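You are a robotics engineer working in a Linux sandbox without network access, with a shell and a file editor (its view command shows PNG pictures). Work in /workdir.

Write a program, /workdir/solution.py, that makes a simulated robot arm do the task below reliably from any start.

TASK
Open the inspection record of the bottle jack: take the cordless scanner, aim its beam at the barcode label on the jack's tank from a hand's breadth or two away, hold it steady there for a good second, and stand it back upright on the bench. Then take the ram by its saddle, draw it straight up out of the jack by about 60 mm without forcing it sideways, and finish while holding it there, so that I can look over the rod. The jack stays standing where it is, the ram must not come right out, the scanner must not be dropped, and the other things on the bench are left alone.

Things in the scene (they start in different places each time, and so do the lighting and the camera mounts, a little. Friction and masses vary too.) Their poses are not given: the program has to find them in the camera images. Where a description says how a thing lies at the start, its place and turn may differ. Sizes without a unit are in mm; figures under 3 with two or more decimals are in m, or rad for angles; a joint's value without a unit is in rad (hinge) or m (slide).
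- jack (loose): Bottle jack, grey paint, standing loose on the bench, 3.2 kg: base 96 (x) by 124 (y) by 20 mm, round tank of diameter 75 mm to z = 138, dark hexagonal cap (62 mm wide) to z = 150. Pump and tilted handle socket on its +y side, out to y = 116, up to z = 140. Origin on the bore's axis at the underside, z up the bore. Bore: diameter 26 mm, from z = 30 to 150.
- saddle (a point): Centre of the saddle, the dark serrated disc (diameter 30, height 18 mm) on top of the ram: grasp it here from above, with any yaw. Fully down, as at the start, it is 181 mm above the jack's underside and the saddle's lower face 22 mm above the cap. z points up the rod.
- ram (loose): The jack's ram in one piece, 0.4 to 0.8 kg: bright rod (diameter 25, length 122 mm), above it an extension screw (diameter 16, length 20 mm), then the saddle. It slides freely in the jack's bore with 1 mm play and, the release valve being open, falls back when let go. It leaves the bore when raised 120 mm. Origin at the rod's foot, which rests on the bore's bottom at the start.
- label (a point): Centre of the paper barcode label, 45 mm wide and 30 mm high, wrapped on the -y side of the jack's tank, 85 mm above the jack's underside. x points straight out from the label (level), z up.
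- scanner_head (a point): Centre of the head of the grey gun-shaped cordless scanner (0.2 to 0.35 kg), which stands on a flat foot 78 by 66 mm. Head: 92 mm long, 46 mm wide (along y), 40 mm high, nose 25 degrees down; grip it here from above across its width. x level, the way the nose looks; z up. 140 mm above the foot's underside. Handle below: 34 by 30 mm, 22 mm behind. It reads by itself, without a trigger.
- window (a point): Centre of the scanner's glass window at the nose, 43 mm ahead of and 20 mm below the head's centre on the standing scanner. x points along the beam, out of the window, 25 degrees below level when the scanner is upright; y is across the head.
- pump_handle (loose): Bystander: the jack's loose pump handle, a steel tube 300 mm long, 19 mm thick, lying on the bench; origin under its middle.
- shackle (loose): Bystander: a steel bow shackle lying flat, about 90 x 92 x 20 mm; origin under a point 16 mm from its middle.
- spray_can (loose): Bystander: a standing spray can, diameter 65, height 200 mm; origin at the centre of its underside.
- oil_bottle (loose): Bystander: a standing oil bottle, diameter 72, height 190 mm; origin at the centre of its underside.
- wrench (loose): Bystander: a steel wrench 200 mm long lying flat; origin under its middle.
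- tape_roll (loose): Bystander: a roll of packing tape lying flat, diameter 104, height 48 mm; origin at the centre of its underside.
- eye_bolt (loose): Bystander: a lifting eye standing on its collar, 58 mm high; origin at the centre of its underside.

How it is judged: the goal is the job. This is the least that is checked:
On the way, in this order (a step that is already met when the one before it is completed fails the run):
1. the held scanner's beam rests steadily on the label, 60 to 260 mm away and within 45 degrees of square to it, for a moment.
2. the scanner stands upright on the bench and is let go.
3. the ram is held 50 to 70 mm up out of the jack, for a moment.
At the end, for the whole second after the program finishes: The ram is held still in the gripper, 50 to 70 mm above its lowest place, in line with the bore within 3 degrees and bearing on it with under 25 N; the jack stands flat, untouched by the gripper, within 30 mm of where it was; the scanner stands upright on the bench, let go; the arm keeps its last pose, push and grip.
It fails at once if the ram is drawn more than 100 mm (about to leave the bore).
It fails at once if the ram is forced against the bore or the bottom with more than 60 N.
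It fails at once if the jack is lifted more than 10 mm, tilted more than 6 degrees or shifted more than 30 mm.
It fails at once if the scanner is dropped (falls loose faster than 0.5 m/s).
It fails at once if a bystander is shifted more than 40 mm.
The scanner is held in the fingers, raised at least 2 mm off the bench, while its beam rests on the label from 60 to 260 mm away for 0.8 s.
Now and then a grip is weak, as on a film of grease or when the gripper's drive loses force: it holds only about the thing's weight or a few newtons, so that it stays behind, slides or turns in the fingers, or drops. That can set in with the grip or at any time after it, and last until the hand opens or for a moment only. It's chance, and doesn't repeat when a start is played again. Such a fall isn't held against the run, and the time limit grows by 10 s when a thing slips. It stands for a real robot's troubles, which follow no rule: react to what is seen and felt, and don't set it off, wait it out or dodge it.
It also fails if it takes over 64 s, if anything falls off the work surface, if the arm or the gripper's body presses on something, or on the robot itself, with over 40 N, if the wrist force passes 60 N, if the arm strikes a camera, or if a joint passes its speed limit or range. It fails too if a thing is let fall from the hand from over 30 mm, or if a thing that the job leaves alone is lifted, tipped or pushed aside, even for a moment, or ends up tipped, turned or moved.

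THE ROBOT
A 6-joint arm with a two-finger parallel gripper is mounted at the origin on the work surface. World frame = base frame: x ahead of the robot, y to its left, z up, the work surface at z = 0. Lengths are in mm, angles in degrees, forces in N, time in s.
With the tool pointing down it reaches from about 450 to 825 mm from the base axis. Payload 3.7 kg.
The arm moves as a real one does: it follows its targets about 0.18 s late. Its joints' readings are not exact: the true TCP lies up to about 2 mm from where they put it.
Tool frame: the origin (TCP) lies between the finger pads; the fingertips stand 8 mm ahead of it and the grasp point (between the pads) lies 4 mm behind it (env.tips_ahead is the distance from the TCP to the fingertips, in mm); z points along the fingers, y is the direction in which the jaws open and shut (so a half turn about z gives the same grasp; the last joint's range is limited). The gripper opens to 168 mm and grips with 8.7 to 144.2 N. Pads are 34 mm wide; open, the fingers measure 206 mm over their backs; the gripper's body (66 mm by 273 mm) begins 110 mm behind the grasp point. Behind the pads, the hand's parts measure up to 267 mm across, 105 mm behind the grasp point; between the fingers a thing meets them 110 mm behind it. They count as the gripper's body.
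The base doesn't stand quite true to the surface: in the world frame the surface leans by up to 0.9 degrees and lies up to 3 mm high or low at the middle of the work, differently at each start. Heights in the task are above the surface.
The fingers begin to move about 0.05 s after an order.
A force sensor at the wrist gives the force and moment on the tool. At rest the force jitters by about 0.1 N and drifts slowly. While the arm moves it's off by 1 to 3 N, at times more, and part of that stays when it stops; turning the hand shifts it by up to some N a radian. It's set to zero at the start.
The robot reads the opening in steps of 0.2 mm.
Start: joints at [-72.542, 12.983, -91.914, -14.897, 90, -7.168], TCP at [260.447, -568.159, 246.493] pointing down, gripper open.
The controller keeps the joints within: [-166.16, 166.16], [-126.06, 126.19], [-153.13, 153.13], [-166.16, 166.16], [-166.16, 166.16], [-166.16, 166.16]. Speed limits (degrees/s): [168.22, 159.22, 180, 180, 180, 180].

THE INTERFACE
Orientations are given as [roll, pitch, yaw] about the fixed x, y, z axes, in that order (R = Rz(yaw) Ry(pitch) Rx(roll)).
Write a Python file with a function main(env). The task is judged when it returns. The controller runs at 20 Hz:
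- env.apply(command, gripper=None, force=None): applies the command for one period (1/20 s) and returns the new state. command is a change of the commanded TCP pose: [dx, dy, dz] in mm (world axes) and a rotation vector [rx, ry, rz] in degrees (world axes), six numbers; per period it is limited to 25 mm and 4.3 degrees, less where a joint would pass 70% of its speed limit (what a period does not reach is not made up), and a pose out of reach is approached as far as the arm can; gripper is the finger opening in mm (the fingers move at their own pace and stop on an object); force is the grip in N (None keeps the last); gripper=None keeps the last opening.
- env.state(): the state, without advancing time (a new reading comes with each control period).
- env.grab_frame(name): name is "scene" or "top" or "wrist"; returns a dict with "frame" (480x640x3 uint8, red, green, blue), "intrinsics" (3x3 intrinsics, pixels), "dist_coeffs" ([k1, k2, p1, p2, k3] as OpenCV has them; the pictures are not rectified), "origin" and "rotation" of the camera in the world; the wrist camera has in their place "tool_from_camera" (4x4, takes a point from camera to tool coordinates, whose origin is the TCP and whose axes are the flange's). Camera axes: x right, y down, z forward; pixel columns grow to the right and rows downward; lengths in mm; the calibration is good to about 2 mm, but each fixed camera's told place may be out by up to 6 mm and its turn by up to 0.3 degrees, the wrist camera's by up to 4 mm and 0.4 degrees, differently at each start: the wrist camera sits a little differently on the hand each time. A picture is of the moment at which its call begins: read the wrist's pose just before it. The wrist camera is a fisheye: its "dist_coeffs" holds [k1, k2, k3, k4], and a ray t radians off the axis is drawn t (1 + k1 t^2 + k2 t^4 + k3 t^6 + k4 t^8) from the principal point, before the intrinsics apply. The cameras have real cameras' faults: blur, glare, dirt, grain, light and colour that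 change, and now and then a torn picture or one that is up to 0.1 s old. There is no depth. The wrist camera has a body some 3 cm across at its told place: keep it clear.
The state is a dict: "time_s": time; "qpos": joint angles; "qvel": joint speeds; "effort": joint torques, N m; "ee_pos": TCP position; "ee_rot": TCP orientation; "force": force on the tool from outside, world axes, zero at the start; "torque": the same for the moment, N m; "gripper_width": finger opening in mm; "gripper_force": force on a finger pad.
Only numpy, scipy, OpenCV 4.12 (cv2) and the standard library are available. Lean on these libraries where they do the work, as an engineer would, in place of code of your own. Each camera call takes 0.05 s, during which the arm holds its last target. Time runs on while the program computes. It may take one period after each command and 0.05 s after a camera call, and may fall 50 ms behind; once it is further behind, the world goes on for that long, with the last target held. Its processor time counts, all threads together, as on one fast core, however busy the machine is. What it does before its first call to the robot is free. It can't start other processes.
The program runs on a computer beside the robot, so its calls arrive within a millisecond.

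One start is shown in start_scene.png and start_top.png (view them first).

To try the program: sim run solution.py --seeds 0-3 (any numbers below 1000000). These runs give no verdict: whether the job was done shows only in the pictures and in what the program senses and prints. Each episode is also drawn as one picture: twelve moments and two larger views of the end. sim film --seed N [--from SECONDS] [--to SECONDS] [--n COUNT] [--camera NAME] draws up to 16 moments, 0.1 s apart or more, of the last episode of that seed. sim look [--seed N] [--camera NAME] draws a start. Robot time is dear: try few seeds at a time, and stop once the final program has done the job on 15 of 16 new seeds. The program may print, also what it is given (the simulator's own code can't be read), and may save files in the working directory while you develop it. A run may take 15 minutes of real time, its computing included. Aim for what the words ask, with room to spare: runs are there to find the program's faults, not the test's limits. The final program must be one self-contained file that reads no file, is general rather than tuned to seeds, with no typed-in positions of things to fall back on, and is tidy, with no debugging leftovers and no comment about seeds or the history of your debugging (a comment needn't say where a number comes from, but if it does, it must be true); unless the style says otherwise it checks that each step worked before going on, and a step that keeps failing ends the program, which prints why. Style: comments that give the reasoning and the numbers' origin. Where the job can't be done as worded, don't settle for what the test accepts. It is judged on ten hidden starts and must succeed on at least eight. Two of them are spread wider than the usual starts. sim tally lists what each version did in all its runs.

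View /workdir/start_scene.png

View /workdir/start_top.png

```bash
cd /workdir; ls -la; sim --help; sim run --help; sim look --help; sim film --help; nproc; python3 -c "import cv2,scipy,numpy;print(cv2.__version__,scipy.__version__,numpy.__version__)"
```

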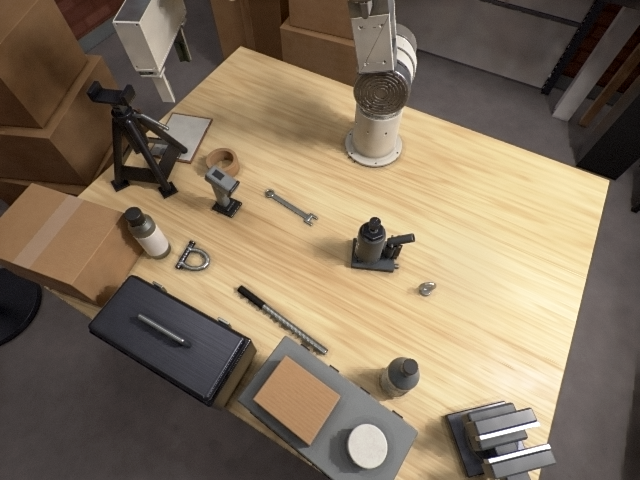

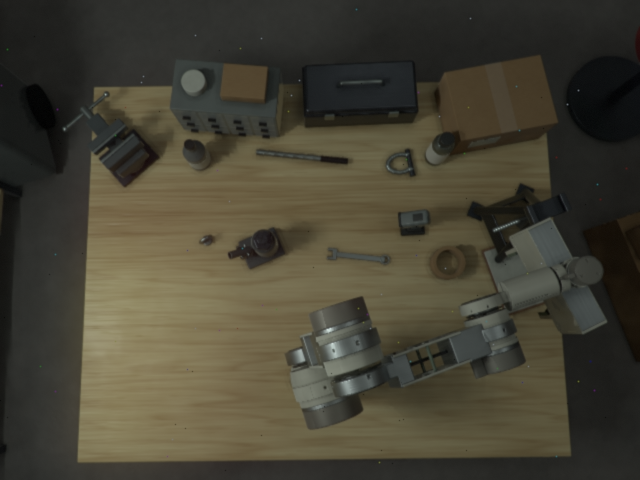

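```text
total 716
drwxr-xr-x  3 agent agent   4096 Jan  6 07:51 .
drwxr-xr-x 23 root  root    4096 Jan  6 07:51 ..
drwxr-xr-x  2 agent agent   4096 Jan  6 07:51 pics
-rw-r--r--  1 agent agent 444412 Jan  1  1970 start_scene.png
-rw-r--r--  1 agent agent 270443 Jan  1  1970 start_top.png
usage: sim [-h] {run,look,film,tally} ...

positional arguments:
  {run,look,film,tally}

options:
  -h, --help            show this help message and exit
usage: sim run [-h] [--seeds SEEDS] [--film] program

positional arguments:
  program

options:
  -h, --help     show this help message and exit
  --seeds SEEDS
  --film
usage: sim look [-h] [--seed SEED] [--camera CAMERA]

options:
  -h, --help       show this help message and exit
  --seed SEED
  --camera CAMERA
usage: sim film [-h] [--seed SEED] [--from START] [--to STOP] [--n N]
                [--camera CAMERA]

options:
  -h, --help       show this help message and exit
  --seed SEED
  --from START
  --to STOP
  --n N
  --camera CAMERA
4
4.12.0 1.16.1 2.3.5
```

```bash
cd /workdir; for s in 1 2 3; do sim look --seed $s; done; sim look --seed 1 --camera wrist; ls pics; sim tally
```

```text
picture: /workdir/pics/look_1.png
picture: /workdir/pics/look_2.png
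picture: /workdir/pics/look_3.png
picture: /workdir/pics/look_4.png
look_1.png
look_2.png
look_3.png
look_4.png
no runs yet
```

View /workdir/pics/look_1.png

View /workdir/pics/look_2.png

View /workdir/pics/look_3.png

View /workdir/pics/look_4.png

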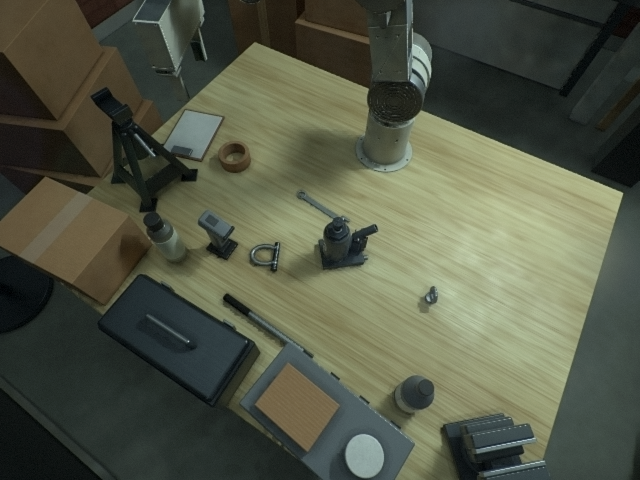

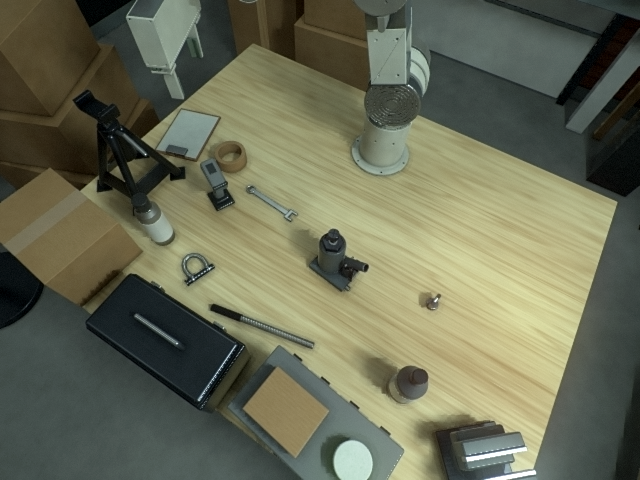

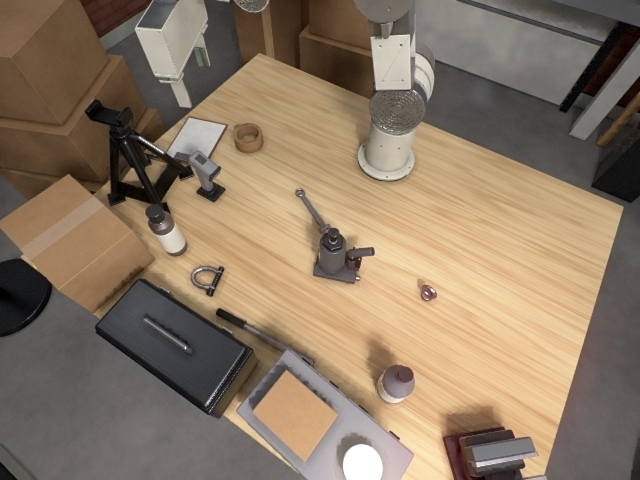

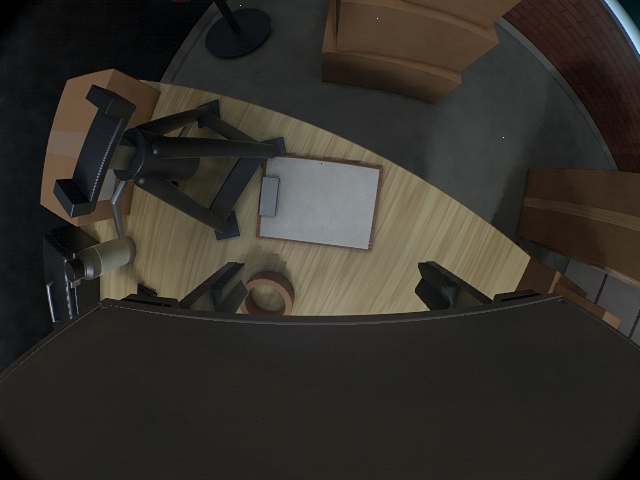

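```bash
cd /workdir; mkdir -p data; cat > cap0.py <<'E'
import numpy as np, pickle, os, time
def main(env):
    s=env.state()
    d={'state':s}
    for n in ['scene','top','wrist']:
        d[n]=[env.grab_frame(n) for _ in range(2)]
    k=len([f for f in os.listdir('data') if f.startswith('s0_')])
    fn='data/s0_%d.pkl'%int(time.time()*1000)
    pickle.dump(d,open(fn,'wb'))
    print(fn)
    np.set_printoptions(precision=3,suppress=True)
    if k<2:
      print(s, env.tips_ahead, [a for a in dir(env) if not a.startswith('_')])
      for n in ['scene','top','wrist']:
        print(n,{a:b for a,b in d[n][0].items() if a!='frame'})
E
sim run cap0.py --seeds 0-11; ls data pics
```

```text
seed 0: ran (1.65 s, 0.05 s of it while the program computed)
  peaks (forces smoothed over 0.04 s; joint_speed as a share of its limit): {'wrist_N': 0.04, 'joint_speed': 0.0}
  printed:
    data/s0_1799222074024.pkl
seed 1: ran (1.67 s, 0.07 s of it while the program computed)
  peaks (forces smoothed over 0.04 s; joint_speed as a share of its limit): {'wrist_N': 0.03, 'joint_speed': 0.0}
  printed:
    data/s0_1799222071248.pkl
seed 2: ran (1.7 s, 0.1 s of it while the program computed)
  peaks (forces smoothed over 0.04 s; joint_speed as a share of its limit): {'wrist_N': 0.02, 'joint_speed': 0.0}
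  printed:
    data/s0_1799222069993.pkl
    {'time_s': 0.0, 'qpos': array([-72.539,  13.02 , -91.956, -14.87 ,  89.999,  -7.165]), 'qvel': array([-0.047, -0.079,  0.123,  0.128,  0.125, -0.111]), 'effort': array([ -0.326, -44.549,  33.689,  -8.846,  -0.013,  -0.025]), 'ee_pos': array([ 260.332, -567.697,  245.586]), 'ee_rot': array([-179.988,    0.106,  -65.374]), 'force': array([0., 0., 0.]), 'torque': array([-0.   ,  0.002,  0.002]), 'gripper_force': 0.0, 'gripper_width': 167.977} 8.0 ['Unreachable', 'apply', 'grab_frame', 'state', 'tips_ahead']
    scene {'intrinsics': array([[381.24,   0.  , 312.84],
           [  0.  , 380.86, 238.35],
           [  0.  ,   0.  ,   1.  ]]), 'dist_coeffs': array([0., 0., 0., 0., 0.]), 'origin': array([ 888.788,  283.301, 1027.636]), 'rotation': array([-151.516,   -1.082,  123.019])}
    top {'intrinsics': array([[606.   ,   0.   , 311.153],
           [  0.   , 605.32 , 223.033],
           [  0.   ,   0.   ,   1.   ]]), 'dist_coeffs': array([0., 0., 0., 0., 0.]), 'origin': array([ 164.047,   -9.181, 1900.411]), 'rotation': array([-170.402,    1.715,  -89.863])}
    wrist {'intrinsics': array([[246.688,   0.   , 319.104],
           [  0.   , 246.68 , 249.38 ],
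           [  0.   ,   0.   ,   1.   ]]), 'dist_coeffs': array([-0.023,  0.003, -0.002, -0.   ]), 'tool_from_camera': array([[   0.   ,   -0.971,   -0.24 ,   81.195],
           [   1.   ,   -0.   ,    0.001,  -15.201],
           [  -0.001,   -0.24 ,    0.971, -213.218],
           [   0.   ,    0.   ,    0.   ,    1.   ]])}
seed 3: ran (1.68 s, 0.08 s of it while the program computed)
  peaks (forces smoothed over 0.04 s; joint_speed as a share of its limit): {'wrist_N': 0.03, 'joint_speed': 0.0}
  printed:
    data/s0_1799222070132.pkl
    {'time_s': 0.0, 'qpos': array([-72.541,  13.02 , -91.958, -14.87 ,  90.004,  -7.168]), 'qvel': array([-0.082,  0.09 ,  0.019,  0.094, -0.036, -0.09 ]), 'effort': array([ -0.687, -44.962,  33.588,  -8.773,  -0.033,  -0.005]), 'ee_pos': array([ 260.339, -567.684,  245.568]), 'ee_rot': array([-179.982,    0.107,  -65.373]), 'force': array([0., 0., 0.]), 'torque': array([-0.011,  0.002,  0.008]), 'gripper_force': 0.0, 'gripper_width': 167.977} 8.0 ['Unreachable', 'apply', 'grab_frame', 'state', 'tips_ahead']
    scene {'intrinsics': array([[381.24,   0.  , 312.84],
           [  0.  , 380.86, 238.35],
           [  0.  ,   0.  ,   1.  ]]), 'dist_coeffs': array([0., 0., 0., 0., 0.]), 'origin': array([ 893.206,  289.333, 1030.257]), 'rotation': array([-150.609,    0.434,  123.272])}
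    top {'intrinsics': array([[606.   ,   0.   , 311.153],
           [  0.   , 605.32 , 223.033],
           [  0.   ,   0.   ,   1.   ]]), 'dist_coeffs': array([0., 0., 0., 0., 0.]), 'origin': array([ 169.213,   -1.25 , 1928.229]), 'rotation': array([-171.217,    0.253,  -89.149])}
    wrist {'intrinsics': array([[246.688,   0.   , 319.104],
           [  0.   , 246.68 , 249.38 ],
           [  0.   ,   0.   ,   1.   ]]), 'dist_coeffs': array([-0.023,  0.003, -0.002, -0.   ]), 'tool_from_camera': array([[   0.   ,   -0.971,   -0.24 ,   81.19 ],
           [   1.   ,   -0.   ,    0.001,  -15.208],
           [  -0.001,   -0.24 ,    0.971, -213.222],
           [   0.   ,    0.   ,    0.   ,    1.   ]])}
seed 4: ran (1.6 s)
  peaks (forces smoothed over 0.04 s; joint_speed as a share of its limit): {'wrist_N': 0.03, 'joint_speed': 0.0}
  printed:
    data/s0_1799222084054.pkl
seed 5: ran (1.65 s, 0.05 s of it while the program computed)
  peaks (forces smoothed over 0.04 s; joint_speed as a share of its limit): {'wrist_N': 0.02, 'joint_speed': 0.0}
  printed:
    data/s0_1799222082217.pkl
seed 6: ran (1.67 s, 0.07 s of it while the program computed)
  peaks (forces smoothed over 0.04 s; joint_speed as a share of its limit): {'wrist_N': 0.03, 'joint_speed': 0.0}
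  printed:
    data/s0_1799222087734.pkl
seed 7: ran (1.6 s)
  peaks (forces smoothed over 0.04 s; joint_speed as a share of its limit): {'wrist_N': 0.04, 'joint_speed': 0.0}
  printed:
    data/s0_1799222089729.pkl
seed 8: ran (1.6 s)
  peaks (forces smoothed over 0.04 s; joint_speed as a share of its limit): {'wrist_N': 0.04, 'joint_speed': 0.0}
  printed:
    data/s0_1799222092643.pkl
seed 9: ran (1.73 s, 0.13 s of it while the program computed)
  peaks (forces smoothed over 0.04 s; joint_speed as a share of its limit): {'wrist_N': 0.03, 'joint_speed': 0.0}
  printed:
    data/s0_1799222093979.pkl
seed 10: ran (1.6 s)
  peaks (forces smoothed over 0.04 s; joint_speed as a share of its limit): {'wrist_N': 0.04, 'joint_speed': 0.0}
  printed:
    data/s0_1799222097205.pkl
seed 11: ran (1.6 s)
  peaks (forces smoothed over 0.04 s; joint_speed as a share of its limit): {'wrist_N': 0.03, 'joint_speed': 0.0}
  printed:
    data/s0_1799222098017.pkl
12 run
data:
s0_1799222069993.pkl
s0_1799222070132.pkl
s0_1799222071248.pkl
s0_1799222074024.pkl
s0_1799222082217.pkl
s0_1799222084054.pkl
s0_1799222087734.pkl
s0_1799222089729.pkl
s0_1799222092643.pkl
s0_1799222093979.pkl
s0_1799222097205.pkl
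s0_1799222098017.pkl

pics:
look_1.png
look_2.png
look_3.png
look_4.png
```

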